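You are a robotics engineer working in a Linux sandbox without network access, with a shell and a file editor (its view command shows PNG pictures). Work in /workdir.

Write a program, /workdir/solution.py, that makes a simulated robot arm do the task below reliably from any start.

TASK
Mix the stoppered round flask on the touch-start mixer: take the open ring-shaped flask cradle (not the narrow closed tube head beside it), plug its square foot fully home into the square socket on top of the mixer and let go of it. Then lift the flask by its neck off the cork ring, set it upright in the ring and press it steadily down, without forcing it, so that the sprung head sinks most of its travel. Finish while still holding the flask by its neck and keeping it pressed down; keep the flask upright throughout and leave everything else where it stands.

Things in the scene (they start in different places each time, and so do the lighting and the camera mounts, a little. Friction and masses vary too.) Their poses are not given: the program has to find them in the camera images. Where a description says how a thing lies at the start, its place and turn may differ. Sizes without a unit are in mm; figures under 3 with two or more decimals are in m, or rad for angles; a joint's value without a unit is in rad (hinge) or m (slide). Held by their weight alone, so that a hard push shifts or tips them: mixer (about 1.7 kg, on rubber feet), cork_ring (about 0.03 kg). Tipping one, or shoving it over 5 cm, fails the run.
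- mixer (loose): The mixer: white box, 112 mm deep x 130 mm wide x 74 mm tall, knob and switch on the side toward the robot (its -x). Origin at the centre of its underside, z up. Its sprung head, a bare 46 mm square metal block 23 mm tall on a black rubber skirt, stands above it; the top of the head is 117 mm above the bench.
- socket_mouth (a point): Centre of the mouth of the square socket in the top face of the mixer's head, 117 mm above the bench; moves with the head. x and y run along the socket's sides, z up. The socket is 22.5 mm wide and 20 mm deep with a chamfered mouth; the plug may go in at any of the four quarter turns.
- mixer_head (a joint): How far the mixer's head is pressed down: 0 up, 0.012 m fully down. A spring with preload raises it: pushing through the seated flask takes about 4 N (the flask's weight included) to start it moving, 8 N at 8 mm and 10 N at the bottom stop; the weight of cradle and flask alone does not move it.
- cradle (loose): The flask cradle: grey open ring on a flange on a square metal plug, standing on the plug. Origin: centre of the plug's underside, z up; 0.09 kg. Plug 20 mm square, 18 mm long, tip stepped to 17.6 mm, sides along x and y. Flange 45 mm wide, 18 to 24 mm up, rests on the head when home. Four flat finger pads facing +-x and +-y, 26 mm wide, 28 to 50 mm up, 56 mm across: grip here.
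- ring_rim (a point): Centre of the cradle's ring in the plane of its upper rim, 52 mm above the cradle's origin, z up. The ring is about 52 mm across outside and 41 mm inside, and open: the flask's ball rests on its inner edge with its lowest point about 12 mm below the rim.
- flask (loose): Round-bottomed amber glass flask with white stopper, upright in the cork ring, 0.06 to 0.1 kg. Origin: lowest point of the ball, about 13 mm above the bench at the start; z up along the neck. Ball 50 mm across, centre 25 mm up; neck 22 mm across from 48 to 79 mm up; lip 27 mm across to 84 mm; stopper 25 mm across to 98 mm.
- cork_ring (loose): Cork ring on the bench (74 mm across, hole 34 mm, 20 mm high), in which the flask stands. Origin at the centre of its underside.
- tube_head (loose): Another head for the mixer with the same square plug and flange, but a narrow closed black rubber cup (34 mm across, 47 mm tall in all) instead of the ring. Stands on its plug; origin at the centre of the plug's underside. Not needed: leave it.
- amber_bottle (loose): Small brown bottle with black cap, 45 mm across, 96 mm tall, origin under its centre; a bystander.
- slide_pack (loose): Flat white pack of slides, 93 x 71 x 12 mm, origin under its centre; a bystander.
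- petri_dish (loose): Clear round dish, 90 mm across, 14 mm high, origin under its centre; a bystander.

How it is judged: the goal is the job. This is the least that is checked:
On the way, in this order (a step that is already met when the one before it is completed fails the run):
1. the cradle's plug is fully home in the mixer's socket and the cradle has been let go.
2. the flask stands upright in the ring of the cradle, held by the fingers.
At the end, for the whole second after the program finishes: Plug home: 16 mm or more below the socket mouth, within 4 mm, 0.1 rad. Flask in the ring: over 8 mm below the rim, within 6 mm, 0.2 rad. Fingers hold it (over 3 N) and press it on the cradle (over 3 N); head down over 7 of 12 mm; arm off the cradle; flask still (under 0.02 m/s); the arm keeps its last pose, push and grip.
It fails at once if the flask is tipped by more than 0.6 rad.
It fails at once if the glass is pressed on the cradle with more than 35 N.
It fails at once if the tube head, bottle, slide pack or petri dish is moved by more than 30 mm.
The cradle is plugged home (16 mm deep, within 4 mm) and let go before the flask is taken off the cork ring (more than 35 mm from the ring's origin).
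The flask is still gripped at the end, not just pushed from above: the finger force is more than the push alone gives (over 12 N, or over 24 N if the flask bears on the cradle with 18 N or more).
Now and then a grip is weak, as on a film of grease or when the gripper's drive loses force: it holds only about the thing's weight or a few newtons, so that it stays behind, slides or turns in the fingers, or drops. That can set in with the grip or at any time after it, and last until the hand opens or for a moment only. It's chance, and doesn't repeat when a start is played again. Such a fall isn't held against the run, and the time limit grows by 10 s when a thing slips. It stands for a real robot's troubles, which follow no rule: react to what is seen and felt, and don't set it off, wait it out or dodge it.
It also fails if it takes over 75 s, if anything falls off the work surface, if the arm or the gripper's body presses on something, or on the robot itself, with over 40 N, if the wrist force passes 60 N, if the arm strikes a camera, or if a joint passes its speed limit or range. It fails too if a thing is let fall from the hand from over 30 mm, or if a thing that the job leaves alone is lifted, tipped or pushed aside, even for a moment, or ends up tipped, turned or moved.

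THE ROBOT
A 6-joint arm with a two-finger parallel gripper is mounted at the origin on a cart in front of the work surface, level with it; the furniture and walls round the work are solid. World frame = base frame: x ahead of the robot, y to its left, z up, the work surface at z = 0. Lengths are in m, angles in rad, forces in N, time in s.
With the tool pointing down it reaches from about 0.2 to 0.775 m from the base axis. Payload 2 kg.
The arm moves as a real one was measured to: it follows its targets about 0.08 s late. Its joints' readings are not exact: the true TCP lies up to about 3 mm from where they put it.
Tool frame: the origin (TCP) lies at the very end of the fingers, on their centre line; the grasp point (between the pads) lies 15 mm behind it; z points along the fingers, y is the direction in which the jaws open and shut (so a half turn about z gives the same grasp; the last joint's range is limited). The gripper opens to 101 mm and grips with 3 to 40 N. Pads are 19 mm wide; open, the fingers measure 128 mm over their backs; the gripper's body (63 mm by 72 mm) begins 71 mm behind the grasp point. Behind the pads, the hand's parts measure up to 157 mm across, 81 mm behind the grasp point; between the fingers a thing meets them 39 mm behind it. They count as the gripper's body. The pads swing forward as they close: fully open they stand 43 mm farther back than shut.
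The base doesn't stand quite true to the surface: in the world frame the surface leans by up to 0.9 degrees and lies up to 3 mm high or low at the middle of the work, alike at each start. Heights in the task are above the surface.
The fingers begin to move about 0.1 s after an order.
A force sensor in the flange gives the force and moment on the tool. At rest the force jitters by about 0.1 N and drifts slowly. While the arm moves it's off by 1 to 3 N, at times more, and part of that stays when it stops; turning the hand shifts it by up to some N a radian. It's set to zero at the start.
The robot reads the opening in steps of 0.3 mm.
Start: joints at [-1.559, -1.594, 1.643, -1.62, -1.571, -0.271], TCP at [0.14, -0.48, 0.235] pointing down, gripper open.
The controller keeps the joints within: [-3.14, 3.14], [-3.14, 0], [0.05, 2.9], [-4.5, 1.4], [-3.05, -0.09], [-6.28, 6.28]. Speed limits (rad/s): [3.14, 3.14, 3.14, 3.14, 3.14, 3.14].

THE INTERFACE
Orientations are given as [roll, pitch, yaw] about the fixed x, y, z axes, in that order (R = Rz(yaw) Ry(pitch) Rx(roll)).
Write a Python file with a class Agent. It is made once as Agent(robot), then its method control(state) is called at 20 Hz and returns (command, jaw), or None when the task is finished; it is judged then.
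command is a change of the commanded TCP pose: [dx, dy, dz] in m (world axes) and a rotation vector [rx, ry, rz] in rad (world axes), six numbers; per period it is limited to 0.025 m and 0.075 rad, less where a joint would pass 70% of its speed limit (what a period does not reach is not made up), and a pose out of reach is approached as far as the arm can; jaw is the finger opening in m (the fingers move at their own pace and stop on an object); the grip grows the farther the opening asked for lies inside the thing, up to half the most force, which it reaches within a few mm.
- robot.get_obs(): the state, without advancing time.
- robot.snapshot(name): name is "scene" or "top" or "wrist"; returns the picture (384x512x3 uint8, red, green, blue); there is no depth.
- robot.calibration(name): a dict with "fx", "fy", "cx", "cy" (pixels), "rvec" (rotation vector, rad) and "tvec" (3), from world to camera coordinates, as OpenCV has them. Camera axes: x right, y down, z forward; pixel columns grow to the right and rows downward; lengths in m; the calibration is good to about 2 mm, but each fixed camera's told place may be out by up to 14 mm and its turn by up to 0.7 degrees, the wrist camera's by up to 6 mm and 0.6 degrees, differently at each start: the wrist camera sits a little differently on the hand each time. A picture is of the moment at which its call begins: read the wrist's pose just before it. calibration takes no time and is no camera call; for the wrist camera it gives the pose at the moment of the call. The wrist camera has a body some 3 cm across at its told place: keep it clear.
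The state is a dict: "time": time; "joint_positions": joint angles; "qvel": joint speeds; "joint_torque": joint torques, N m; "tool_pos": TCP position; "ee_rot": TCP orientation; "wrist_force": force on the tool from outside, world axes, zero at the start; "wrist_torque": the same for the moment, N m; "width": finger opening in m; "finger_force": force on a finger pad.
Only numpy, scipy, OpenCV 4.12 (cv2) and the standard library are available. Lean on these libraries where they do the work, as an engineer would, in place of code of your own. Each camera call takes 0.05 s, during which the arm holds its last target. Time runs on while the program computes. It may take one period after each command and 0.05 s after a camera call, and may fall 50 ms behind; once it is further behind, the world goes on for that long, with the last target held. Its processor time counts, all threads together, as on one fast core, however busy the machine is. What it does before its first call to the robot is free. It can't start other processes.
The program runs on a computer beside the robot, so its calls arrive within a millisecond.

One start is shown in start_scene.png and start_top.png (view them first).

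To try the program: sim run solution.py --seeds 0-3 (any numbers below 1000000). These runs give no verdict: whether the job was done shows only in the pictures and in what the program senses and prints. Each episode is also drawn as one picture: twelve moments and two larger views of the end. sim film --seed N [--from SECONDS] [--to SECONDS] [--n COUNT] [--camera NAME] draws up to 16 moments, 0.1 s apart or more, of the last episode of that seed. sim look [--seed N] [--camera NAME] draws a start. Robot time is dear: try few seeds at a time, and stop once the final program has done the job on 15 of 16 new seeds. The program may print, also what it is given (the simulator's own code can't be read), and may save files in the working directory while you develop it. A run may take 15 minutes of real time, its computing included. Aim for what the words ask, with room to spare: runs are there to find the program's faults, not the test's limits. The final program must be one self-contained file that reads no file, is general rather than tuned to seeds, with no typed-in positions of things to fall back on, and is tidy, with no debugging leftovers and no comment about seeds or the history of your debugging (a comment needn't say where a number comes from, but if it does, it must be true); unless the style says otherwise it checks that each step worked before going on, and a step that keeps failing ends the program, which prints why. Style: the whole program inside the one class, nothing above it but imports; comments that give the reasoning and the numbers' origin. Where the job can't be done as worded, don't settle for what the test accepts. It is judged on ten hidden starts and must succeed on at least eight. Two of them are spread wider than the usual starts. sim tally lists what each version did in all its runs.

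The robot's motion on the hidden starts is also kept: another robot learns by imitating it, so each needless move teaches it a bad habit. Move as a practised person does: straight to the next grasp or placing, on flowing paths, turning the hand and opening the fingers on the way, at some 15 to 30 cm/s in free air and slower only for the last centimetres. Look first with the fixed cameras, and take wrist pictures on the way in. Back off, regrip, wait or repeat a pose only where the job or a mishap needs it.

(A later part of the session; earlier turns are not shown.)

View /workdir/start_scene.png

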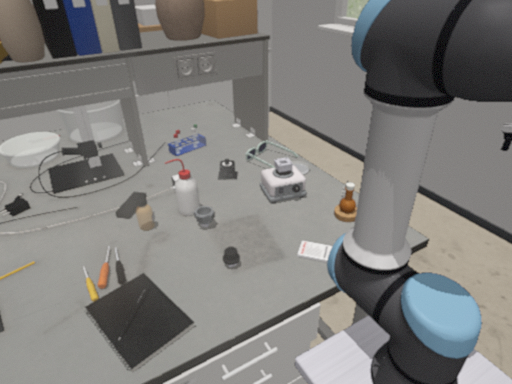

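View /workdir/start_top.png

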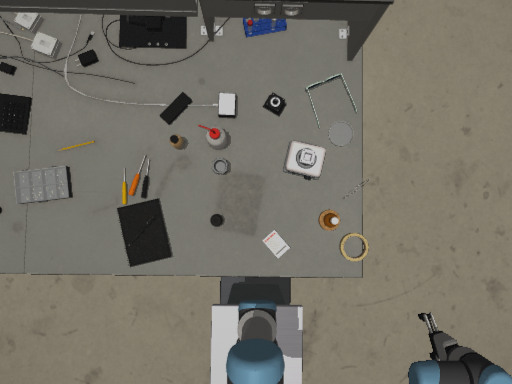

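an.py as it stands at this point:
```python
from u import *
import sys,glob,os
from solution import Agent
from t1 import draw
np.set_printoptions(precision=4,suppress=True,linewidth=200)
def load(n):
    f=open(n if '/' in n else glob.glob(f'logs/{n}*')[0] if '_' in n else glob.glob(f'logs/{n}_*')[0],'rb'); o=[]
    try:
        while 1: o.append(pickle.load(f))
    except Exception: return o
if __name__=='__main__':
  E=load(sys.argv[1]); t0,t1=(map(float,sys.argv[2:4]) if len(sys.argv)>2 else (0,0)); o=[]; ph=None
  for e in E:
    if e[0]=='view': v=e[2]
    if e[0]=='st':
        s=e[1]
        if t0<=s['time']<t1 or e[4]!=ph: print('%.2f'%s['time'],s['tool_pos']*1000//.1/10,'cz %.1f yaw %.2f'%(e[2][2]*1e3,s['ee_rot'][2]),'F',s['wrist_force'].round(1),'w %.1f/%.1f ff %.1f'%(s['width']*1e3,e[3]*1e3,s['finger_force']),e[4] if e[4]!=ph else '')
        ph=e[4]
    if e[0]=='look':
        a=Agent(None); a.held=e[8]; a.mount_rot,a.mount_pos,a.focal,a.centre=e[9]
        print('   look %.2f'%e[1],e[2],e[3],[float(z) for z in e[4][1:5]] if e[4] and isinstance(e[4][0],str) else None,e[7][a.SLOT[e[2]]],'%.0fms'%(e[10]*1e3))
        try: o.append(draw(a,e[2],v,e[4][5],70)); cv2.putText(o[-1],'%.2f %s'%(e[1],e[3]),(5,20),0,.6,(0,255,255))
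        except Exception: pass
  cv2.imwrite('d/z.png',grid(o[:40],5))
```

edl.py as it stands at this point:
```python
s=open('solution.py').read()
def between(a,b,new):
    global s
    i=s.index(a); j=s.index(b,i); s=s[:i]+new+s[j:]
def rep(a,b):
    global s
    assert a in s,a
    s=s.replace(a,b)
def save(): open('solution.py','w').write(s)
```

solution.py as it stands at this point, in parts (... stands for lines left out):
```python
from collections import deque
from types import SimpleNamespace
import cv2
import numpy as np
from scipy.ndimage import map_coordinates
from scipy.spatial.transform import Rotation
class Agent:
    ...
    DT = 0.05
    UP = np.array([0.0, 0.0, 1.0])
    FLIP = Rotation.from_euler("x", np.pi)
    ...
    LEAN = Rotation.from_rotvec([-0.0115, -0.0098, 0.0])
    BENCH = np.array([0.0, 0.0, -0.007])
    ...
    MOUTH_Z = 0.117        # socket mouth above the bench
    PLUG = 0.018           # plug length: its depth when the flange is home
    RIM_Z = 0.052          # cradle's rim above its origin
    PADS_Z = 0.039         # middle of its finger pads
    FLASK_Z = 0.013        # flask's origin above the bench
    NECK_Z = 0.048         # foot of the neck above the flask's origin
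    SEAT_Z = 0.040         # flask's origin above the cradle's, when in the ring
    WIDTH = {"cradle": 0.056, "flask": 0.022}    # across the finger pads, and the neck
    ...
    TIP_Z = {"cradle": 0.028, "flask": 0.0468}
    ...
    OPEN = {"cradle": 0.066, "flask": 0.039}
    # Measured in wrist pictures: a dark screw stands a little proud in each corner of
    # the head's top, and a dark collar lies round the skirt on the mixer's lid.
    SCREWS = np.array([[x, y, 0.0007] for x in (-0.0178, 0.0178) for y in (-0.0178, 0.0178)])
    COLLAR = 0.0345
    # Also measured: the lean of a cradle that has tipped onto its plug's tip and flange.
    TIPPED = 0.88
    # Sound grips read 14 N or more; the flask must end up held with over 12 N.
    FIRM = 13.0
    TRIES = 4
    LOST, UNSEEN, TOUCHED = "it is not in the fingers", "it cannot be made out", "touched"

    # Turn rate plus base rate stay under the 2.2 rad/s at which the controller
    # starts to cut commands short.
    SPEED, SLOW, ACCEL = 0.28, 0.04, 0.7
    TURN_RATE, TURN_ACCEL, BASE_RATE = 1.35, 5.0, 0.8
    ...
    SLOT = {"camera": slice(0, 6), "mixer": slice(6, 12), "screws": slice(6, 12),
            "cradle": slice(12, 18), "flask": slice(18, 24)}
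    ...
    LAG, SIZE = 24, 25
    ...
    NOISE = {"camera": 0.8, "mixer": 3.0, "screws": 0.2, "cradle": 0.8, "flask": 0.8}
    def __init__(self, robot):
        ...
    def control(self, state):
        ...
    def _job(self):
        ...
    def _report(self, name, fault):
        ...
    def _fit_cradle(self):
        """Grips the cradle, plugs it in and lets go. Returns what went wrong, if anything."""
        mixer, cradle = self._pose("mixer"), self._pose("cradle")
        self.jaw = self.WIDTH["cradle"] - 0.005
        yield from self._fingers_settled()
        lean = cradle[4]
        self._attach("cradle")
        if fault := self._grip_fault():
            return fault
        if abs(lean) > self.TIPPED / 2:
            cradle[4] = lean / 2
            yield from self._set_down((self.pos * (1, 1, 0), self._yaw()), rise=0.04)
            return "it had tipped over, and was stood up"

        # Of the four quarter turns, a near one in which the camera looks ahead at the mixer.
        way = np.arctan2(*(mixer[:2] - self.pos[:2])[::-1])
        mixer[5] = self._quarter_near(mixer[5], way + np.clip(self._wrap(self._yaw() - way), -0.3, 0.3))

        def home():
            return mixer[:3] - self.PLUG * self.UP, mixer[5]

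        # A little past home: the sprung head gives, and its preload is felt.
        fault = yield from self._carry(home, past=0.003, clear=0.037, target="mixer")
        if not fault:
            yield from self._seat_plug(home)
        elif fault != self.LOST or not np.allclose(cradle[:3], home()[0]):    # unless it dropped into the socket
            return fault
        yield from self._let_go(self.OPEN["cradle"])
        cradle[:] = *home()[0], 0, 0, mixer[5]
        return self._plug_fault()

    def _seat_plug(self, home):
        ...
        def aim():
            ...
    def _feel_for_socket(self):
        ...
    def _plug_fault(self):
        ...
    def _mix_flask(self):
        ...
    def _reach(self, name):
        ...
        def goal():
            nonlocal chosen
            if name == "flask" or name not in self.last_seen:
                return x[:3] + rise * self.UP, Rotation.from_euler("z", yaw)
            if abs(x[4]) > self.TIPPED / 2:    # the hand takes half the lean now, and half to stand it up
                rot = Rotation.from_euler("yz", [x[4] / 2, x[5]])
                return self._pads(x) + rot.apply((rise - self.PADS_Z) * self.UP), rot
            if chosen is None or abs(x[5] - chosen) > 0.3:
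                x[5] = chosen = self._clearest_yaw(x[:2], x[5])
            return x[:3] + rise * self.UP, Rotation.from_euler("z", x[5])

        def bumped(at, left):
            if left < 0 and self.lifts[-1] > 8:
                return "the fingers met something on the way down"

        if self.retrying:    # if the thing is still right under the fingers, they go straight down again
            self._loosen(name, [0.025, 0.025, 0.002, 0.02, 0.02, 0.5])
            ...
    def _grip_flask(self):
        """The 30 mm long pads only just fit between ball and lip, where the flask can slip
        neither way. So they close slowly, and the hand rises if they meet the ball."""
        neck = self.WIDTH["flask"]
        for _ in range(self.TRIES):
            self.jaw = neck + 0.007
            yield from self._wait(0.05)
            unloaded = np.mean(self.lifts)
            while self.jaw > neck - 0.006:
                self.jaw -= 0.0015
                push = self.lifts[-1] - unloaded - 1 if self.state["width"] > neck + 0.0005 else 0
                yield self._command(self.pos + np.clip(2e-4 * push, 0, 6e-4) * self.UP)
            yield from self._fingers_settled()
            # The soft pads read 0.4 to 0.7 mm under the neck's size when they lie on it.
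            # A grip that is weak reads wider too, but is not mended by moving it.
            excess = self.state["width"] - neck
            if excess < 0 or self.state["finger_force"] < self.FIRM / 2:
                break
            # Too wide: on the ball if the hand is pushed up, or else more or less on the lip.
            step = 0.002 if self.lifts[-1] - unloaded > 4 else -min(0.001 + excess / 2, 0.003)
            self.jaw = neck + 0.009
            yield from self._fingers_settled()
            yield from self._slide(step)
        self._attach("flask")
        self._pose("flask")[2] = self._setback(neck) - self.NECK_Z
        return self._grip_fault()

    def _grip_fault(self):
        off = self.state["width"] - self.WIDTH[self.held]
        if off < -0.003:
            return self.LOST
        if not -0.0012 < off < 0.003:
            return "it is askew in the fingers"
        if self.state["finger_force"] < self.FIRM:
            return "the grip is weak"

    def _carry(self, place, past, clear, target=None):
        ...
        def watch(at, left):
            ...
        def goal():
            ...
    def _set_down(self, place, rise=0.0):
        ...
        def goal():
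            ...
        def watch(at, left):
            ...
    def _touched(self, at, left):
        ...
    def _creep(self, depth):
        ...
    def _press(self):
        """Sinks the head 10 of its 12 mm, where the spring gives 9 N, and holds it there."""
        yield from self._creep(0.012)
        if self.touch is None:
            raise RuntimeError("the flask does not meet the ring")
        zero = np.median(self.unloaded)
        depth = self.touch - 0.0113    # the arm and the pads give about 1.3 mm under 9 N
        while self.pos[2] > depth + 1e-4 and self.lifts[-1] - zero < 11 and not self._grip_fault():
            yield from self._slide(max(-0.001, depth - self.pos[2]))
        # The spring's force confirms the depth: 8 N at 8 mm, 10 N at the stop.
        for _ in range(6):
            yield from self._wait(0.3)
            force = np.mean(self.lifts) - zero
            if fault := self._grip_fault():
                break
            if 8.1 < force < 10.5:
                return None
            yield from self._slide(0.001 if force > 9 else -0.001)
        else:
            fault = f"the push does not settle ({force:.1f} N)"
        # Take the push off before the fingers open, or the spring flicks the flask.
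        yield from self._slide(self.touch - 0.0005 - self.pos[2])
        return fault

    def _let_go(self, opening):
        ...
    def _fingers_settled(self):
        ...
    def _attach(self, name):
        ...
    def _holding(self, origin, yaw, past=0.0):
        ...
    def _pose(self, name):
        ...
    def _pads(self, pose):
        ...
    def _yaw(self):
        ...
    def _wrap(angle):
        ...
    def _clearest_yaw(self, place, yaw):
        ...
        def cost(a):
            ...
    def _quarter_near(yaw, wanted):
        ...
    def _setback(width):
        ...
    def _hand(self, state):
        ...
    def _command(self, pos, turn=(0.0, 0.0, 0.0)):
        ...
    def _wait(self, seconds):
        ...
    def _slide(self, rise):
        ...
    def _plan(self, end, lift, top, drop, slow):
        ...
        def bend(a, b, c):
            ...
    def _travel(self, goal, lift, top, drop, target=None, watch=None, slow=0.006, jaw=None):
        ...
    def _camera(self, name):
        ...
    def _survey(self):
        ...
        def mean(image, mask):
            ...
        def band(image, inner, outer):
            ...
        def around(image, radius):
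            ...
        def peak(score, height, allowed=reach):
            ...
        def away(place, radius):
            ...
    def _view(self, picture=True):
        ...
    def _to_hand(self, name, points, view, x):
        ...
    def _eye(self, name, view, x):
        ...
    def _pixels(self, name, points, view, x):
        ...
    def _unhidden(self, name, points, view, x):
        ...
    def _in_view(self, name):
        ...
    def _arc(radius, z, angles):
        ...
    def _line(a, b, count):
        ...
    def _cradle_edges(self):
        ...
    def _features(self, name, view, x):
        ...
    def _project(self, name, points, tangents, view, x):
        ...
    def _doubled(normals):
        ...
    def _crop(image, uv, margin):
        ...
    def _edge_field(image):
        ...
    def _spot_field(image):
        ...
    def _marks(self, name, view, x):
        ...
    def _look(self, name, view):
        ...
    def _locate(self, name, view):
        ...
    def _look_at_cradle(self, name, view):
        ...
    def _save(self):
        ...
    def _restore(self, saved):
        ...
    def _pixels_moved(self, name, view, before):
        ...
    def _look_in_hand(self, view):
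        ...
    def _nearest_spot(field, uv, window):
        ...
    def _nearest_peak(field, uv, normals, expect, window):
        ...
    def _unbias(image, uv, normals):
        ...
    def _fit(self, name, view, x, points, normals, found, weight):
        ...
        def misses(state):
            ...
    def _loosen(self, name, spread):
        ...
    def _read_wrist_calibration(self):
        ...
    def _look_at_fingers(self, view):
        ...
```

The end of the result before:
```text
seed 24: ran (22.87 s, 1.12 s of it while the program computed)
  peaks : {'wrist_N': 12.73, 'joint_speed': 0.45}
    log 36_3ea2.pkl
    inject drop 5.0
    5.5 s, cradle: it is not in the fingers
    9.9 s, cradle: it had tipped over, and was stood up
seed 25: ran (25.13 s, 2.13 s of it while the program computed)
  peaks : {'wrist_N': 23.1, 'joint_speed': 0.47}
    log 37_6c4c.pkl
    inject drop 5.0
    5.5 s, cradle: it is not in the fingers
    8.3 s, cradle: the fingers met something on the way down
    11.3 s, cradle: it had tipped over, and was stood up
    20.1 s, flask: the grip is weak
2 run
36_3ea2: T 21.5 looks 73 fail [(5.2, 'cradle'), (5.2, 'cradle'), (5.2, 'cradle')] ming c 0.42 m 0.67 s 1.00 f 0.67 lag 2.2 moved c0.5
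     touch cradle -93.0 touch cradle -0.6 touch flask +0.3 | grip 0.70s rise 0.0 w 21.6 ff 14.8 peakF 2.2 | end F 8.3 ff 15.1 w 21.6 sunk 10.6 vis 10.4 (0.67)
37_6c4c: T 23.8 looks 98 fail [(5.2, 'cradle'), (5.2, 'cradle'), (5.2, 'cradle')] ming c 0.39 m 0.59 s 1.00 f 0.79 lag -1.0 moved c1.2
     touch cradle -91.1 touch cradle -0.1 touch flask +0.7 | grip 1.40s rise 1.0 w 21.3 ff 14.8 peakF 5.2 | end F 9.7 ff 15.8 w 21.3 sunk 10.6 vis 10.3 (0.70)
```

```bash
cd /workdir && python3 an.py 37 8.0 11.6 | cut -c1-150 | grep -v "False\|True \[0.0, 0.[34]" | awk 'NR>8' | sed -n 1,100p; sim film --seed 25 --from 5 --to 14 --n 12 --camera wrist
```

```text
   look 4.50 cradle True [0.0, 0.75, 0.0, 0.0] [-0.0014  0.0001 -0.0203 -0.0002  0.025  -0.    ] 78ms
   look 4.50 cradle True [0.0, 0.71, 0.0, 0.0] [-0.0001  0.0002 -0.0199 -0.0001  0.0014 -0.0002] 38ms
   look 5.00 cradle True [0.0, 0.76, 0.0, 0.0] [-0.001   0.0001 -0.0204 -0.0001  0.0147 -0.0008] 70ms
   look 5.00 cradle True [0.0, 0.78, 0.0, 0.0] [-0.0004  0.0002 -0.0202 -0.0002  0.0006 -0.0015] 39ms
5.55 [538.4 148.5 175.9] cz 179.6 yaw -1.83 F [ 0.2 -1.3  0.7] w 51.1/66.0 ff 0.0 _let_go/_fingers_settled
   look 5.80 cradle True [0.0, 0.5, 0.0, 0.0] [ 0.5105  0.169   0.006  -0.0039  0.8907 -2.1558] 172ms
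5.80 [539.3 145.9 176.1] cz 181.3 yaw -1.83 F [-0.9  0.5  0.4] w 65.9/66.0 ff 0.0 _reach/_travel
8.08 [498.7 152.   57.4] cz 40.6 yaw -2.13 F [-0.1  0.8  4.5] w 65.9/66.0 ff 0.0 
8.13 [499.  151.8  51.4] cz 32.5 yaw -2.13 F [0.4 0.7 2.7] w 65.9/66.0 ff 0.0 
8.18 [498.5 151.5  42.1] cz 26.0 yaw -2.11 F [-0.8  0.4  0.2] w 65.9/66.0 ff 0.0 
8.23 [498.  151.1  33.2] cz 21.2 yaw -2.10 F [-0.4 -0.5  0.6] w 65.9/66.0 ff 0.0 
8.28 [497.6 150.8  25.7] cz 18.2 yaw -2.10 F [0.1 0.4 0.7] w 65.9/66.0 ff 0.0 
8.33 [498.7 150.7  21.2] cz 18.2 yaw -2.09 F [ 4.5 -5.6 31. ] w 66.2/66.0 ff 11.2 _let_go/_fingers_settled
8.38 [498.8 150.3  17.6] cz 17.1 yaw -2.09 F [-0.1  0.5 -1.7] w 65.9/66.0 ff 0.0 _reach/_travel
9.19 [497.5 150.4  14.2] cz 14.1 yaw -2.09 F [-0.4  0.7  1. ] w 65.9/66.0 ff 0.0 
9.24 [498.1 150.1  13.5] cz 12.6 yaw -2.10 F [-0.5  1.   1.4] w 65.9/66.0 ff 0.0 
9.29 [498.9 149.6  11.7] cz 11.3 yaw -2.12 F [-0.1  0.4  0.3] w 65.9/66.0 ff 0.0 
9.34 [499.1 149.4   9.7] cz 10.6 yaw -2.14 F [-0.4  0.8  0.3] w 65.9/66.0 ff 0.0 
9.39 [499.  149.4   8.1] cz 10.3 yaw -2.16 F [-1.2  0.3  0.7] w 65.9/66.0 ff 0.0 
9.44 [498.9 149.4   7.1] cz 10.3 yaw -2.18 F [-0.5  0.5  0.7] w 65.9/66.0 ff 0.0 
9.49 [498.9 149.5   6.6] cz 10.3 yaw -2.19 F [-0.5  1.2  0.6] w 65.9/51.0 ff 0.0 _fit_cradle/_fingers_settled
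9.54 [499.  149.4   6.4] cz 10.3 yaw -2.19 F [-1.   0.7  0.3] w 65.9/51.0 ff 0.0 
9.59 [499.  149.4   6.4] cz 10.3 yaw -2.20 F [-0.6  0.6  0.6] w 65.9/51.0 ff 0.0 
9.64 [499.1 149.4   6.4] cz 10.3 yaw -2.20 F [-0.7  0.6  0.4] w 61.1/51.0 ff 0.0 
   look 9.69 cradle True [0.0, 0.51, 0.0, 0.0] [-0.0172  0.0003 -0.0158 -0.0012  0.4541  0.0005] 66ms
9.69 [499.3 149.4   6.6] cz 12.0 yaw -2.20 F [-1.1  1.3  4.2] w 56.5/51.0 ff 19.4 _fit_cradle/_set_down/_travel
9.79 [499.3 149.5   6.8] cz 15.5 yaw -2.20 F [-0.2  1.2  1.7] w 56.5/51.0 ff 20.1 
9.84 [499.  149.4   7.6] cz 20.8 yaw -2.20 F [-0.6  0.6 -1.7] w 56.5/51.0 ff 20.6 
9.89 [498.8 149.4  10.1] cz 27.8 yaw -2.20 F [-0.9  0.7 -1.7] w 56.5/51.0 ff 20.6 
9.94 [498.7 149.5  14.4] cz 36.5 yaw -2.20 F [-0.2  0.3 -2.2] w 56.5/51.0 ff 20.6 
9.99 [498.6 149.5  20.4] cz 40.0 yaw -2.20 F [-0.2  0.4 -1.9] w 56.5/51.0 ff 20.6 
10.04 [498.6 149.5  27.8] cz 41.8 yaw -2.20 F [-1.   0.4 -0. ] w 56.5/51.0 ff 20.6 
10.09 [498.7 149.3  33.3] cz 43.5 yaw -2.20 F [-1.1 -0.3  0.5] w 56.5/51.0 ff 20.6 
10.14 [498.5 149.1  36.4] cz 45.1 yaw -2.20 F [-0.6  0.3 -1.2] w 56.5/51.0 ff 20.6 
10.19 [498.2 148.8  38.2] cz 46.7 yaw -2.20 F [-0.1 -0.4 -1.8] w 56.5/51.0 ff 20.6 
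10.24 [497.9 148.6  39.7] cz 48.1 yaw -2.20 F [-1.5 -0.3 -1.4] w 56.5/51.0 ff 20.6 
10.29 [497.7 148.3  41.3] cz 49.4 yaw -2.20 F [-0.8  0.6 -0.5] w 56.5/51.0 ff 20.6 
10.34 [497.5 148.   42.9] cz 50.3 yaw -2.20 F [ 0.1  1.1 -0.8] w 56.5/51.0 ff 20.6 
10.39 [497.1 147.6  44.4] cz 50.3 yaw -2.20 F [-0.5 -0.1 -0.7] w 56.5/51.0 ff 20.6 
10.44 [496.5 146.9  45.5] cz 50.3 yaw -2.20 F [-0.5  0.9 -0.1] w 56.5/51.0 ff 20.6 
10.49 [495.7 145.9  46. ] cz 49.7 yaw -2.20 F [-1.1  0.3 -0.4] w 56.5/51.0 ff 20.6 
10.54 [494.7 144.8  46.1] cz 48.3 yaw -2.21 F [-1.1 -0.1 -0.5] w 56.5/51.0 ff 20.6 
10.59 [494.  143.8  45.8] cz 46.7 yaw -2.21 F [-0.9 -0.2 -0. ] w 56.5/51.0 ff 20.6 
10.64 [493.7 143.4  44.9] cz 45.3 yaw -2.21 F [-0.8  0.9  0.9] w 56.5/51.0 ff 20.6 
10.69 [493.6 143.3  43.5] cz 44.0 yaw -2.21 F [-1.2  0.9  0.6] w 56.5/51.0 ff 20.6 
10.74 [493.6 143.3  42. ] cz 40.9 yaw -2.21 F [-0.7  0.6  1.2] w 56.5/51.0 ff 20.6 
10.79 [493.6 143.3  40.5] cz 36.2 yaw -2.21 F [-0.5  1.   1.1] w 56.5/51.0 ff 20.6 
10.84 [493.7 143.3  38.1] cz 33.0 yaw -2.21 F [0.6 0.5 1.6] w 56.5/51.0 ff 20.6 
10.89 [493.8 143.3  34.4] cz 31.0 yaw -2.21 F [-0.2  0.5  0.7] w 56.5/51.0 ff 20.6 
10.94 [493.7 143.3  30.7] cz 29.0 yaw -2.21 F [ 0.5  0.9 -0.6] w 56.5/51.0 ff 20.6 
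10.99 [493.6 143.2  27.9] cz 27.0 yaw -2.21 F [-0.7  0.8 -0.3] w 56.5/51.0 ff 20.6 
11.04 [493.6 143.1  25.8] cz 25.0 yaw -2.21 F [-0.4  0.4 -0.9] w 56.5/51.0 ff 20.6 
11.09 [493.7 143.   23.9] cz 24.3 yaw -2.21 F [-0.6  0.4 -0.2] w 56.5/51.0 ff 20.6 
11.14 [493.7 143.   22. ] cz 23.7 yaw -2.21 F [-0.4  0.8 -0.3] w 56.5/51.0 ff 20.6 
11.19 [493.6 142.9  20.8] cz 23.0 yaw -2.21 F [-0.4  0.5 -0.1] w 56.5/51.0 ff 20.6 _fit_cradle/_set_down/_creep/_slide
11.24 [493.6 142.9  20. ] cz 22.3 yaw -2.21 F [-0.6  0.4  0.3] w 56.5/51.0 ff 20.6 
11.29 [493.7 142.8  19.4] cz 22.3 yaw -2.21 F [-0.8  1.4  2.9] w 56.5/66.0 ff 20.8 _let_go/_fingers_settled
11.34 [493.8 142.8  19. ] cz 22.3 yaw -2.21 F [-1.8  2.3  9.6] w 56.5/66.0 ff 21.1 
11.39 [493.9 142.9  18.9] cz 22.3 yaw -2.21 F [-2.2  2.4 10.2] w 56.5/66.0 ff 21.1 
11.44 [493.8 142.9  18.6] cz 22.3 yaw -2.21 F [-0.7  0.5  1.3] w 61.6/66.0 ff 0.0 
   look 11.49 cradle True [0.0, 0.61, 0.0, 0.0] [ 0.5036  0.1573  0.0007 -0.0059  0.0115 -1.3741] 327ms
11.49 [493.8 142.8  18.5] cz 24.0 yaw -2.21 F [-0.6  0.6  1.3] w 65.9/66.0 ff 0.0 _reach/_travel
   look 13.13 cradle True [0.0, 0.74, 0.0, 0.0] [ 0.5028  0.1553  0.0007 -0.0684 -0.007   0.1961] 39ms
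   look 13.68 cradle True [0.0, 0.52, 0.0, 0.0] [ 0.5004  0.1567  0.0018 -0.0496 -0.0027 -1.3708] 36ms
   look 13.98 cradle True [0.0, 0.79, 0.0, 0.0] [ 0.4994  0.1567  0.0011 -0.0462 -0.0013 -1.3675] 37ms
14.58 [499.1 156.9  16.1] cz 19.5 yaw -1.37 F [-0.5  0.6  0.8] w 65.9/51.0 ff 0.0 _fit_cradle/_fingers_settled
14.78 [499.2 156.9  15.6] cz 21.3 yaw -1.37 F [-3.4 -0.4  8.9] w 55.7/51.0 ff 17.5 _fit_cradle/_carry/_travel
   look 14.98 cradle True [0.0, 0.86, 0.0, 0.0] [-0.0027  0.0001 -0.021  -0.0008  0.0277 -0.0001] 51ms
   look 14.98 cradle True [0.0, 0.79, 0.0, 0.0] [-0.0012  0.0001 -0.0204 -0.0008  0.0021 -0.0001] 32ms
   look 15.48 cradle True [0.0, 0.91, 0.0, 0.0] [-0.0028  0.0002 -0.021  -0.0012  0.0275 -0.0003] 65ms
   look 15.48 cradle True [0.0, 0.87, 0.0, 0.0] [-0.0012  0.0001 -0.0203 -0.0013  0.0024 -0.0005] 32ms
   look 15.78 mixer True [0.0, 0.59, 0.0, 0.0] [ 0.5985  0.0026  0.1165 -0.0001  0.     -1.8584] 78ms
   look 15.78 screws True [0.0, 1.0, 0.0, 0.0] [ 0.5994  0.0021  0.1165 -0.0022 -0.     -1.8666] 28ms
   look 16.08 mixer True [0.0, 0.71, 0.0, 0.0] [ 0.5993  0.0021  0.1166 -0.0024 -0.0003 -1.8666] 32ms
   look 16.08 screws True [0.0, 1.0, 0.0, 0.0] [ 0.5996  0.0023  0.1169 -0.0029  0.0002 -1.8665] 20ms
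   look 16.38 cradle True [0.0, 0.76, 0.0, 0.0] [-0.0029  0.0001 -0.0212 -0.0012  0.0272 -0.0007] 68ms
   look 16.38 cradle True [0.0, 0.76, 0.0, 0.0] [-0.0018  0.0001 -0.0211 -0.0013  0.001  -0.001 ] 32ms
   look 16.38 mixer True [0.0, 0.81, 0.0, 0.0] [ 0.5994  0.0022  0.1169 -0.0029 -0.0001 -1.8665] 28ms
   look 16.38 screws True [0.0, 1.0, 0.0, 0.0] [ 0.5991  0.0025  0.1173 -0.0027 -0.0007 -1.8665] 12ms
17.28 [597.2   2.2 118.2] cz 117.9 yaw -1.87 F [-0.5  0.8  3.8] w 55.7/66.0 ff 21.6 _fit_cradle/_let_go/_fingers_settled
   look 17.48 cradle True [0.0, 0.79, 0.0, 0.0] [ 0.5992  0.0024  0.0988  0.0009  0.0119 -1.8815] 64ms
17.48 [597.3   2.2 116.7] cz 119.6 yaw -1.87 F [-0.3  0.8  1. ] w 65.6/66.0 ff 0.0 _reach/_travel
   look 18.23 flask True [0.0, 0.79, 0.0, 0.0] [ 0.5176 -0.1683  0.0126  0.0021  0.0027 -0.0047] 40ms
   look 18.58 flask True [0.0, 0.81, 0.0, 0.0] [ 0.5179 -0.1674  0.0121  0.0035  0.0036  0.0116] 31ms
   look 18.88 flask True [0.0, 0.94, 0.0, 0.0] [ 0.5184 -0.1669  0.012   0.0046  0.0042  0.0363] 28ms
19.43 [ 517.6 -166.1   57.8] cz 57.0 yaw -1.87 F [-1.5  0.3  0.3] w 38.9/29.0 ff 0.0 _mix_flask/_grip_flask/_wait
19.48 [ 517.7 -166.2   57.2] cz 57.0 yaw -1.87 F [-0.7  0.4  0.5] w 38.9/27.5 ff 0.0 _mix_flask/_grip_flask
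19.93 [ 518.  -166.3   57.9] cz 57.8 yaw -1.87 F [0.1 0.8 2. ] w 21.6/15.5 ff 12.7 _mix_flask/_grip_flask/_fingers_settled
20.13 [ 518.  -166.3   58. ] cz 57.8 yaw -1.87 F [0.3 0.4 1.9] w 21.6/31.0 ff 12.8 _mix_flask/_let_go/_fingers_settled
20.33 [ 517.8 -166.2   57.8] cz 57.8 yaw -1.87 F [-0.7  0.6 -0. ] w 30.7/29.0 ff 0.0 _mix_flask/_grip_flask/_wait
20.38 [ 517.7 -166.2   57.7] cz 57.8 yaw -1.87 F [-0.7  0.8  0.1] w 31.0/27.5 ff 0.0 _mix_flask/_grip_flask
20.83 [ 518.  -166.3   58.2] cz 58.0 yaw -1.87 F [ 0.2 -0.   2.1] w 21.3/15.5 ff 14.8 _mix_flask/_grip_flask/_fingers_settled
21.03 [ 518.  -166.3   58.2] cz 59.8 yaw -1.87 F [ 0.3 -0.1  2.3] w 21.3/15.5 ff 14.8 _mix_flask/_carry/_travel
   look 21.23 flask True [0.0, 0.98, 0.0, 0.0] [ 0.0002 -0.0001 -0.0447 -0.001   0.0149  0.    ] 40ms
   look 21.23 flask True [0.0, 0.98, 0.0, 0.0] [ 0.0003 -0.0001 -0.046  -0.002   0.0022  0.    ] 36ms
   look 21.73 flask True [0.0, 1.0, 0.0, 0.0] [ 0.0006 -0.0001 -0.0446 -0.0025  0.0104  0.    ] 36ms
   look 21.73 flask True [0.0, 1.0, 0.0, 0.0] [ 0.0007 -0.     -0.0454 -0.003   0.0018  0.    ] 36ms
23.08 [597.5   5.2 183.2] cz 180.4 yaw -1.87 F [-1.3 -0.7  4.3] w 21.3/15.5 ff 15.2 _mix_flask/_press/_slide
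23.48 [597.8   5.  174.3] cz 174.0 yaw -1.87 F [-2.4 -0.4  9.2] w 21.3/15.5 ff 15.7 _mix_flask/_press/_wait
23.78 [597.8   5.  173.5] cz 174.0 yaw -1.87 F [-2.8  0.1  9.7] w 21.3/15.5 ff 15.8 
picture: /workdir/pics/part_1_25.png
```

```bash
cd /workdir && python3 an.py 37 19.6 20.2 | grep '^19\.\|^20\.[01]' | cut -c1-110; cat > e5.py <<'E'
from edl import *
between('''            if abs(x[4]) > self.TIPPED / 2:    # the hand''','''        def bumped''','''            tipped = abs(x[4]) > self.TIPPED / 2
            if not tipped and (chosen is None or abs(x[5] - chosen) > 0.3):
                x[5] = chosen = self._clearest_yaw(x[:2], x[5])
            # The hand leans half as far as a tipped cradle, and as far the other way to stand it up.
            rot = Rotation.from_euler("yz", [x[4] / 2 if tipped else 0, x[5]])
            return self._pads(x) + rot.apply((rise - self.PADS_Z) * self.UP), rot

''')
rep('''    # Sound grips read 14 N or more; the flask must end up held with over 12 N.
    FIRM = 13.0
''','''    # Finger forces: sound grips were measured at 12.7 N or more, and weak ones at 4 to 9.5 N.
    # The flask must end up held with over 12 N.
    WEAK, FIRM = 11.0, 13.0
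''')
rep('''self.state["finger_force"] < self.FIRM / 2:''','''self.state["finger_force"] < self.WEAK:''')
rep('''    def _grip_fault(self):''','''    def _grip_fault(self, least=WEAK):''')
rep('''        if self.state["finger_force"] < self.FIRM:''','''        if self.state["finger_force"] < least:''')
rep('''            if fault := self._grip_fault():
                break''','''            if fault := self._grip_fault(self.FIRM):
                break''')
save()
E
python3 e5.py; cat -n solution.py | sed -n 20,400p
```

```text
19.43 [ 517.6 -166.1   57.8] cz 57.0 yaw -1.87 F [-1.5  0.3  0.3] w 38.9/29.0 ff 0.0 _mix_flask/_grip_flask/_w
19.48 [ 517.7 -166.2   57.2] cz 57.0 yaw -1.87 F [-0.7  0.4  0.5] w 38.9/27.5 ff 0.0 _mix_flask/_grip_flask
19.63 [ 517.7 -166.2   56.9] cz 57.0 yaw -1.87 F [-0.7  0.6  0.5] w 28.1/23.0 ff 0.0 
19.68 [ 517.8 -166.2   57. ] cz 57.1 yaw -1.87 F [-0.   0.4  1.8] w 26.1/21.5 ff 0.9 
19.73 [ 517.9 -166.3   57.1] cz 57.3 yaw -1.87 F [0.2 0.4 2.4] w 25.0/20.0 ff 3.4 
19.78 [ 518.  -166.3   57.3] cz 57.8 yaw -1.87 F [-0.6  1.1  3.9] w 23.6/18.5 ff 5.5 
19.83 [ 518.1 -166.4   57.5] cz 57.8 yaw -1.87 F [-0.3  0.7  5.2] w 22.4/17.0 ff 7.6 
19.88 [ 518.  -166.3   57.8] cz 57.8 yaw -1.87 F [-0.3  0.8  2.6] w 21.6/15.5 ff 12.8 
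19.93 [ 518.  -166.3   57.9] cz 57.8 yaw -1.87 F [0.1 0.8 2. ] w 21.6/15.5 ff 12.7 _mix_flask/_grip_flask/_fin
19.98 [ 518.  -166.3   58. ] cz 57.8 yaw -1.87 F [0.2 0.3 1.9] w 21.6/15.5 ff 12.8 
20.03 [ 518.  -166.3   58. ] cz 57.8 yaw -1.87 F [0.6 0.5 1.9] w 21.6/15.5 ff 12.8 
20.08 [ 518.  -166.3   58. ] cz 57.8 yaw -1.87 F [0.4 0.5 1.6] w 21.6/15.5 ff 12.8 
20.13 [ 518.  -166.3   58. ] cz 57.8 yaw -1.87 F [0.3 0.4 1.9] w 21.6/31.0 ff 12.8 _mix_flask/_let_go/_fingers
20.18 [ 518.  -166.3   58. ] cz 57.8 yaw -1.87 F [0.4 0.6 1.8] w 21.6/31.0 ff 12.8 
    20	    fingers point down; the wrist camera is on its +x side.
    21	    """
    22	
    23	    DT = 0.05
    24	    UP = np.array([0.0, 0.0, 1.0])
    25	    FLIP = Rotation.from_euler("x", np.pi)
    26	
    27	    # The surface's lean and its height under the base, alike at each start; measured
    28	    # from the heights and tilts of things in wrist pictures. A hand that is not
    29	    # square to it would hold the plug 0.7 mm aside, with only 1.25 mm of play.
    30	    LEAN = Rotation.from_rotvec([-0.0115, -0.0098, 0.0])
    31	    BENCH = np.array([0.0, 0.0, -0.007])
    32	
    33	    # Sizes from the task description.
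    34	    MOUTH_Z = 0.117        # socket mouth above the bench
    35	    PLUG = 0.018           # plug length: its depth when the flange is home
    36	    RIM_Z = 0.052          # cradle's rim above its origin
    37	    PADS_Z = 0.039         # middle of its finger pads
    38	    FLASK_Z = 0.013        # flask's origin above the bench
    39	    NECK_Z = 0.048         # foot of the neck above the flask's origin
    40	    SEAT_Z = 0.040         # flask's origin above the cradle's, when in the ring
    41	    WIDTH = {"cradle": 0.056, "flask": 0.022}    # across the finger pads, and the neck
    42	    # Height of the fingertips on the thing: at the foot of the cradle's pads, and 1 mm
    43	    # under the foot of the flask's neck, as the ball guides them up but the lip does not.
    44	    TIP_Z = {"cradle": 0.028, "flask": 0.0468}
    45	    # Openings on the way in: 5 mm clear of the pads, 6 mm clear of the flask's lip.
    46	    OPEN = {"cradle": 0.066, "flask": 0.039}
    47	    # Measured in wrist pictures: a dark screw stands a little proud in each corner of
    48	    # the head's top, and a dark collar lies round the skirt on the mixer's lid.
    49	    SCREWS = np.array([[x, y, 0.0007] for x in (-0.0178, 0.0178) for y in (-0.0178, 0.0178)])
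    50	    COLLAR = 0.0345
    51	    # Also measured: the lean of a cradle that has tipped onto its plug's tip and flange.
    52	    TIPPED = 0.88
    53	    # Finger forces: sound grips were measured at 12.7 N or more, and weak ones at 4 to 9.5 N.
    54	    # The flask must end up held with over 12 N.
    55	    WEAK, FIRM = 11.0, 13.0
    56	    TRIES = 4
    57	    LOST, UNSEEN, TOUCHED = "it is not in the fingers", "it cannot be made out", "touched"
    58	
    59	    # Turn rate plus base rate stay under the 2.2 rad/s at which the controller
    60	    # starts to cut commands short.
    61	    SPEED, SLOW, ACCEL = 0.28, 0.04, 0.7
    62	    TURN_RATE, TURN_ACCEL, BASE_RATE = 1.35, 5.0, 0.8
    63	
    64	    # Filter state: six numbers each (place, then roll, pitch, yaw). The mixer's
    65	    # are those of its socket mouth; the camera's correct its told mounting.
    66	    SLOT = {"camera": slice(0, 6), "mixer": slice(6, 12), "screws": slice(6, 12),
    67	            "cradle": slice(12, 18), "flask": slice(18, 24)}
    68	    # And last, how long a smeared picture trails the moment at which it was called for.
    69	    LAG, SIZE = 24, 25
    70	
    71	    # Weights of measured points, as their noise in pixels. The mixer's large edges
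    72	    # survive motion blur and find it; its screws then place it.
    73	    NOISE = {"camera": 0.8, "mixer": 3.0, "screws": 0.2, "cradle": 0.8, "flask": 0.8}
    74	
    75	    def __init__(self, robot):
    76	        cv2.setNumThreads(1)
    77	        self.robot = robot
    78	        self.cradle_edges = self._cradle_edges()
    79	        self.x = np.zeros(self.SIZE)
    80	        self.P = np.zeros((self.SIZE, self.SIZE))
    81	        self.state = self.before = None         # the latest state and the one before
    82	        self.pos = self.rot = self.jaw = None   # what was last commanded
    83	        self.mount_pos = self.mount_rot = self.focal = self.centre = None    # the wrist camera, as told
    84	        self.held = None       # the thing whose pose is kept in the hand frame
    85	        self.retrying = False  # after a mishap a thing may lie farther off, or tipped
    86	        self.last_seen = {}    # thing -> the view in which it was last fitted
    87	        self.neighbours = []   # (place relative to the mixer, radius) of things to keep clear of
    88	        self.lifts = deque(maxlen=3)    # the latest upward forces on the hand
    89	        self.unloaded = []     # those forces during a descent, up to the contact
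    90	        self.touch = self.last_height = None    # the hand's height at that contact, and just before
    91	        self.job = self._job()
    92	
    93	    def control(self, state):
    94	        self.before, self.state = self.state or state, state
    95	        self.lifts.append(state["wrist_force"][2])
    96	        try:
    97	            return next(self.job, None)
    98	        except RuntimeError as why:
    99	            print(f"Stopped at {state['time']:.1f} s: {why}")
   100	            return None
   101	
   102	    # ------------------------------------------------------------------ the job
   103	
   104	    def _job(self):
   105	        self.pos, self.rot = self._hand(self.state)
   106	        self.jaw = self.state["width"]
   107	        self._read_wrist_calibration()
   108	        self._look_at_fingers(self._view())
   109	        self._survey()
   110	        for name, step in (("cradle", self._fit_cradle), ("flask", self._mix_flask)):
   111	            for attempt in range(self.TRIES):
   112	                self.retrying = attempt > 0
   113	                fault = (yield from self._reach(name)) or (yield from step())
   114	                if not fault:
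   115	                    break
   116	                self._report(name, fault)
   117	                yield from self._let_go(self.OPEN[name])
   118	            else:
   119	                raise RuntimeError(f"gave up on the {name} after {self.TRIES} tries: {fault}")
   120	
   121	    def _report(self, name, fault):
   122	        print(f"{self.state['time']:.1f} s, {name}: {fault}")
   123	
   124	    def _fit_cradle(self):
   125	        """Grips the cradle, plugs it in and lets go. Returns what went wrong, if anything."""
   126	        mixer, cradle = self._pose("mixer"), self._pose("cradle")
   127	        self.jaw = self.WIDTH["cradle"] - 0.005
   128	        yield from self._fingers_settled()
   129	        lean = cradle[4]
   130	        self._attach("cradle")
   131	        if fault := self._grip_fault():
   132	            return fault
   133	        if abs(lean) > self.TIPPED / 2:
   134	            cradle[4] = lean / 2
   135	            yield from self._set_down((self.pos * (1, 1, 0), self._yaw()), rise=0.04)
   136	            return "it had tipped over, and was stood up"
   137	
   138	        # Of the four quarter turns, a near one in which the camera looks ahead at the mixer.
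   139	        way = np.arctan2(*(mixer[:2] - self.pos[:2])[::-1])
   140	        mixer[5] = self._quarter_near(mixer[5], way + np.clip(self._wrap(self._yaw() - way), -0.3, 0.3))
   141	
   142	        def home():
   143	            return mixer[:3] - self.PLUG * self.UP, mixer[5]
   144	
   145	        # A little past home: the sprung head gives, and its preload is felt.
   146	        fault = yield from self._carry(home, past=0.003, clear=0.037, target="mixer")
   147	        if not fault:
   148	            yield from self._seat_plug(home)
   149	        elif fault != self.LOST or not np.allclose(cradle[:3], home()[0]):    # unless it dropped into the socket
   150	            return fault
   151	        yield from self._let_go(self.OPEN["cradle"])
   152	        cradle[:] = *home()[0], 0, 0, mixer[5]
   153	        return self._plug_fault()
   154	
   155	    def _seat_plug(self, home):
   156	        """Makes sure that the lowered plug has gone in, and finds the socket if it has not."""
   157	        def aim():
   158	            return self._holding(*home(), past=0.003)
   159	
   160	        for attempt in range(self.TRIES):
   161	            # A plug caught on the mouth presses the head down from well short of home.
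   162	            yield from self._creep(0.004)
   163	            if self.touch is None or self.touch < self._holding(*home())[0][2] + 0.006:
   164	                return
   165	            if attempt == self.TRIES - 1:
   166	                raise RuntimeError("the plug will not go into the socket")
   167	            self._report("cradle", "the plug caught on the mouth")
   168	            if (yield from self._feel_for_socket()):
   169	                self._pose("mixer")[:2] += (self.pos - aim()[0])[:2]
   170	                drop, target = self.pos[2] - aim()[0][2] + 0.008, None
   171	            else:
   172	                self._loosen("mixer", [0.012, 0.012, 0.0015, 0.004, 0.004, 0.1])
   173	                yield from self._slide(aim()[0][2] + 0.04 - self.pos[2])
   174	                drop, target = 0.04, "mixer"
   175	            if (yield from self._travel(aim, 0, self.pos[2], drop, target, self._touched, slow=drop)) == self.UNSEEN:
   176	                raise RuntimeError("the mixer cannot be made out")
   177	
   178	    def _feel_for_socket(self):
   179	        """Rubs the caught plug to and fro under the spring's light push. Returns whether
   180	        the head sprang up round it. The hand's x, which the fingers do not centre, comes first."""
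   181	        centre, zero = self.pos, np.median(self.unloaded)
   182	        side_zero = self.state["wrist_force"][:2]
   183	        for way in self.rot.apply([[1, 0, 0], [-1, 0, 0], [0, 1, 0], [0, -1, 0]]):
   184	            end = centre + 0.0025 * way
   185	            # Turn back at 4 N, well short of shoving the 1.7 kg mixer.
   186	            while np.linalg.norm(end - self.pos) > 0.0003 and (side_zero - self.state["wrist_force"][:2]) @ way[:2] < 4:
   187	                yield self._command(self.pos + 0.0004 * (end - self.pos) / np.linalg.norm(end - self.pos))
   188	                if self.lifts[-1] < zero + 1.5:
   189	                    return True
   190	        return False
   191	
   192	    def _plug_fault(self):
   193	        """Checks in a picture that the released cradle stands where it should."""
   194	        view, saved = self._view(), self._save()
   195	        self._loosen("cradle", [0.003, 0.003, 0.005, 0.02, 0.02, 0.02])
   196	        if not self._look("cradle", view):
   197	            return "not seen in the socket"
   198	        # The plug's play in the socket makes 2 px; a plug caught on the mouth, 10 px.
   199	        if self._pixels_moved("cradle", view, saved[0]) > 4:
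   200	            return "not home in the socket"
   201	        self._restore(saved)
   202	
   203	    def _mix_flask(self):
   204	        """Grips the flask, seats it and presses. Returns what went wrong, if anything."""
   205	        seat, yaw = self._pose("cradle")[:3] + self.SEAT_Z * self.UP, self._yaw()
   206	        for _ in range(self.TRIES):
   207	            seated = np.linalg.norm((self.pos - seat)[:2]) < 0.01
   208	            fault = yield from self._grip_flask()
   209	            if not fault and seated:    # just off the ring, to feel the contact anew
   210	                yield from self._slide(0.005)
   211	                yield from self._wait(0.15)
   212	                self.touch, self.unloaded = None, []
   213	            elif not fault:    # the ball has to clear a rim 12 mm above its seat
   214	                fault = yield from self._carry(lambda: (seat, yaw), past=0.005, clear=0.03)
   215	            fault = fault or (yield from self._press())
   216	            if fault in (None, self.LOST):
   217	                return fault
   218	            # The flask stands in the cork or the cradle, and may roll over if left
   219	            # alone there: the fingers open only just past its lip and grip again.
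   220	            self._report("flask", fault)
   221	            yield from self._let_go(self.WIDTH["flask"] + 0.009)
   222	        raise RuntimeError(f"gave up on the flask after {self.TRIES} grips: {fault}")
   223	
   224	    def _reach(self, name):
   225	        """Brings the open fingers round a thing, looking at it on the way in."""
   226	        x = self._pose(name)
   227	        rise = self.TIP_Z[name] - self._setback(self.WIDTH[name])
   228	        yaw, chosen = self._yaw(), None
   229	
   230	        def goal():
   231	            nonlocal chosen
   232	            if name == "flask" or name not in self.last_seen:
   233	                return x[:3] + rise * self.UP, Rotation.from_euler("z", yaw)
   234	            tipped = abs(x[4]) > self.TIPPED / 2
   235	            if not tipped and (chosen is None or abs(x[5] - chosen) > 0.3):
   236	                x[5] = chosen = self._clearest_yaw(x[:2], x[5])
   237	            # The hand leans half as far as a tipped cradle, and as far the other way to stand it up.
   238	            rot = Rotation.from_euler("yz", [x[4] / 2 if tipped else 0, x[5]])
   239	            return self._pads(x) + rot.apply((rise - self.PADS_Z) * self.UP), rot
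   240	
   241	        def bumped(at, left):
   242	            if left < 0 and self.lifts[-1] > 8:
   243	                return "the fingers met something on the way down"
   244	
   245	        if self.retrying:    # if the thing is still right under the fingers, they go straight down again
   246	            self._loosen(name, [0.025, 0.025, 0.002, 0.02, 0.02, 0.5])
   247	            if self._in_view(name) and self._locate(name, self._view()):
   248	                end, rot = goal()
   249	                if np.linalg.norm((end - self.pos)[:2]) < 0.004 and (rot * self.rot.inv()).magnitude() < 0.15:
   250	                    return (yield from self._travel(goal, 0, self.pos[2], 0, watch=bumped))
   251	        # The hand leaves what it let go of straight upward, and crosses over the
   252	        # mixer with its cradle (151 mm). The last 66 mm are straight down.
   253	        low = self.pos[2] < 0.19
   254	        return (yield from self._travel(goal, 0.03 if low else 0, 0.19, 0.066, name, bumped, jaw=self.OPEN[name]))
   255	
   256	    def _grip_flask(self):
   257	        """The 30 mm long pads only just fit between ball and lip, where the flask can slip
   258	        neither way. So they close slowly, and the hand rises if they meet the ball."""
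   259	        neck = self.WIDTH["flask"]
   260	        for _ in range(self.TRIES):
   261	            self.jaw = neck + 0.007
   262	            yield from self._wait(0.05)
   263	            unloaded = np.mean(self.lifts)
   264	            while self.jaw > neck - 0.006:
   265	                self.jaw -= 0.0015
   266	                push = self.lifts[-1] - unloaded - 1 if self.state["width"] > neck + 0.0005 else 0
   267	                yield self._command(self.pos + np.clip(2e-4 * push, 0, 6e-4) * self.UP)
   268	            yield from self._fingers_settled()
   269	            # The soft pads read 0.4 to 0.7 mm under the neck's size when they lie on it.
   270	            # A grip that is weak reads wider too, but is not mended by moving it.
   271	            excess = self.state["width"] - neck
   272	            if excess < 0 or self.state["finger_force"] < self.WEAK:
   273	                break
   274	            # Too wide: on the ball if the hand is pushed up, or else more or less on the lip.
   275	            step = 0.002 if self.lifts[-1] - unloaded > 4 else -min(0.001 + excess / 2, 0.003)
   276	            self.jaw = neck + 0.009
   277	            yield from self._fingers_settled()
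   278	            yield from self._slide(step)
   279	        self._attach("flask")
   280	        self._pose("flask")[2] = self._setback(neck) - self.NECK_Z
   281	        return self._grip_fault()
   282	
   283	    def _grip_fault(self, least=WEAK):
   284	        off = self.state["width"] - self.WIDTH[self.held]
   285	        if off < -0.003:
   286	            return self.LOST
   287	        if not -0.0012 < off < 0.003:
   288	            return "it is askew in the fingers"
   289	        if self.state["finger_force"] < least:
   290	            return "the grip is weak"
   291	
   292	    def _carry(self, place, past, clear, target=None):
   293	        """Carries the held thing to place() = (origin, yaw), and lowers it until it is felt to
   294	        touch or is `past` beyond. If it slips while its old place is the nearer one, it is put
   295	        back there, and the fault is returned."""
   296	        name, start = self.held, self.pos
   297	        x = self._pose(name)
   298	        gripped = x.copy()
   299	        old = self.pos + self.rot.apply(x[:3]), self._yaw()
   300	        checks = [0.016, 0.12]    # path lengths at which to look at the thing in the fingers
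   301	        weak = 0
   302	
   303	        def watch(at, left):
   304	            nonlocal weak
   305	            fault = self._grip_fault()
   306	            if fault == self.LOST:
   307	                return fault
   308	            # Look when it is due, and also as soon as the grip is felt to falter.
   309	            weak = weak + 1 if fault else 0
   310	            due = checks and at > checks[0] and left > 0.1
   311	            if due or weak == 2:
   312	                checks[:] = [c for c in checks if c > at]
   313	                self._look_in_hand(self._view())
   314	            fault = fault if weak > 2 else None
   315	            if np.linalg.norm(x[:3] - gripped[:3]) > 0.006 or abs(x[4]) > 0.12:
   316	                fault = "it slid in the fingers"
   317	            if fault and at < left:
   318	                return fault
   319	            return self._touched(at, left)
   320	
   321	        def goal():
   322	            return self._holding(*place(), past)
   323	
   324	        fault = yield from self._travel(goal, 0.055, goal()[0][2] + clear + 0.027, clear + past, target, watch,
   325	                                        slow=past + (0.026 if name == "cradle" else 0.008))
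   326	        if fault in (None, self.TOUCHED):
   327	            return None
   328	        if fault == self.UNSEEN:
   329	            raise RuntimeError(f"the {target} cannot be made out")
   330	        if self._grip_fault() != self.LOST:
   331	            yield from self._set_down(old)
   332	        if self._grip_fault() != self.LOST:
   333	            return fault
   334	        # It has dropped into the place it came from or was going to, or else onto the bench.
   335	        under = self.pos + self.rot.apply(x[:3])
   336	        near = [p for p in (place()[0], old[0]) if np.linalg.norm((p - under)[:2]) < 0.02]
   337	        x[:] = *(near[0] if near else under * (1, 1, 0)), 0, 0, self._yaw()
   338	        self.held = None
   339	        return self.LOST
   340	
   341	    def _set_down(self, place, rise=0.0):
   342	        """Stands the held thing at place = (origin, yaw), going up by `rise` on the way.
   343	        The bench does not give, so the hand stops just short and feels for it."""
   344	        def goal():
   345	            return self._holding(*place, past=-0.002)
   346	
   347	        def watch(at, left):
   348	            return self._grip_fault() == self.LOST or self._touched(at, left)
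   349	
   350	        self._look_in_hand(self._view())
   351	        top = self.pos[2] + rise
   352	        if rise or np.linalg.norm(self._holding(*place)[0] - self.pos) > 0.006:
   353	            drop = np.clip(top - goal()[0][2], 0, 0.06)
   354	            stopped = yield from self._travel(goal, rise / 2, top, drop, watch=watch, slow=0.01)
   355	            yield from (self._slide(0.002) if stopped else self._creep(0.003))
   356	
   357	    def _touched(self, at, left):
   358	        """Watches the last, straight descent for a contact, and notes the height of the first."""
   359	        if left > 0 or at == 0:
   360	            self.touch, self.unloaded = None, []
   361	            return None
   362	        # The sensor's zero wanders, so it is taken anew on the way down. The
   363	        # head's preload makes a step of 4 N; the reading is rough by about 1 N.
   364	        height = self._hand(self.state)[0][2]
   365	        if len(self.unloaded) > 2 and self.lifts[-1] > np.median(self.unloaded) + 2.5:
   366	            self.touch = (height + self.last_height) / 2
   367	            return self.TOUCHED
   368	        self.unloaded.append(self.lifts[-1])
   369	        self.last_height = height
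   370	
   371	    def _creep(self, depth):
   372	        """Goes on down, by `depth` at most, if no contact has been felt yet."""
   373	        for _ in range(round(depth / 0.0007)):
   374	            if self.touch is not None or self._touched(1, -1):
   375	                return
   376	            yield from self._slide(-0.0007)
   377	
   378	    def _press(self):
   379	        """Sinks the head 10 of its 12 mm, where the spring gives 9 N, and holds it there."""
   380	        yield from self._creep(0.012)
   381	        if self.touch is None:
   382	            raise RuntimeError("the flask does not meet the ring")
   383	        zero = np.median(self.unloaded)
   384	        depth = self.touch - 0.0113    # the arm and the pads give about 1.3 mm under 9 N
   385	        while self.pos[2] > depth + 1e-4 and self.lifts[-1] - zero < 11 and not self._grip_fault():
   386	            yield from self._slide(max(-0.001, depth - self.pos[2]))
   387	        # The spring's force confirms the depth: 8 N at 8 mm, 10 N at the stop.
   388	        for _ in range(6):
   389	            yield from self._wait(0.3)
   390	            force = np.mean(self.lifts) - zero
   391	            if fault := self._grip_fault(self.FIRM):
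   392	                break
   393	            if 8.1 < force < 10.5:
   394	                return None
   395	            yield from self._slide(0.001 if force > 9 else -0.001)
   396	        else:
   397	            fault = f"the push does not settle ({force:.1f} N)"
   398	        # Take the push off before the fingers open, or the spring flicks the flask.
   399	        yield from self._slide(self.touch - 0.0005 - self.pos[2])
   400	        return fault
```

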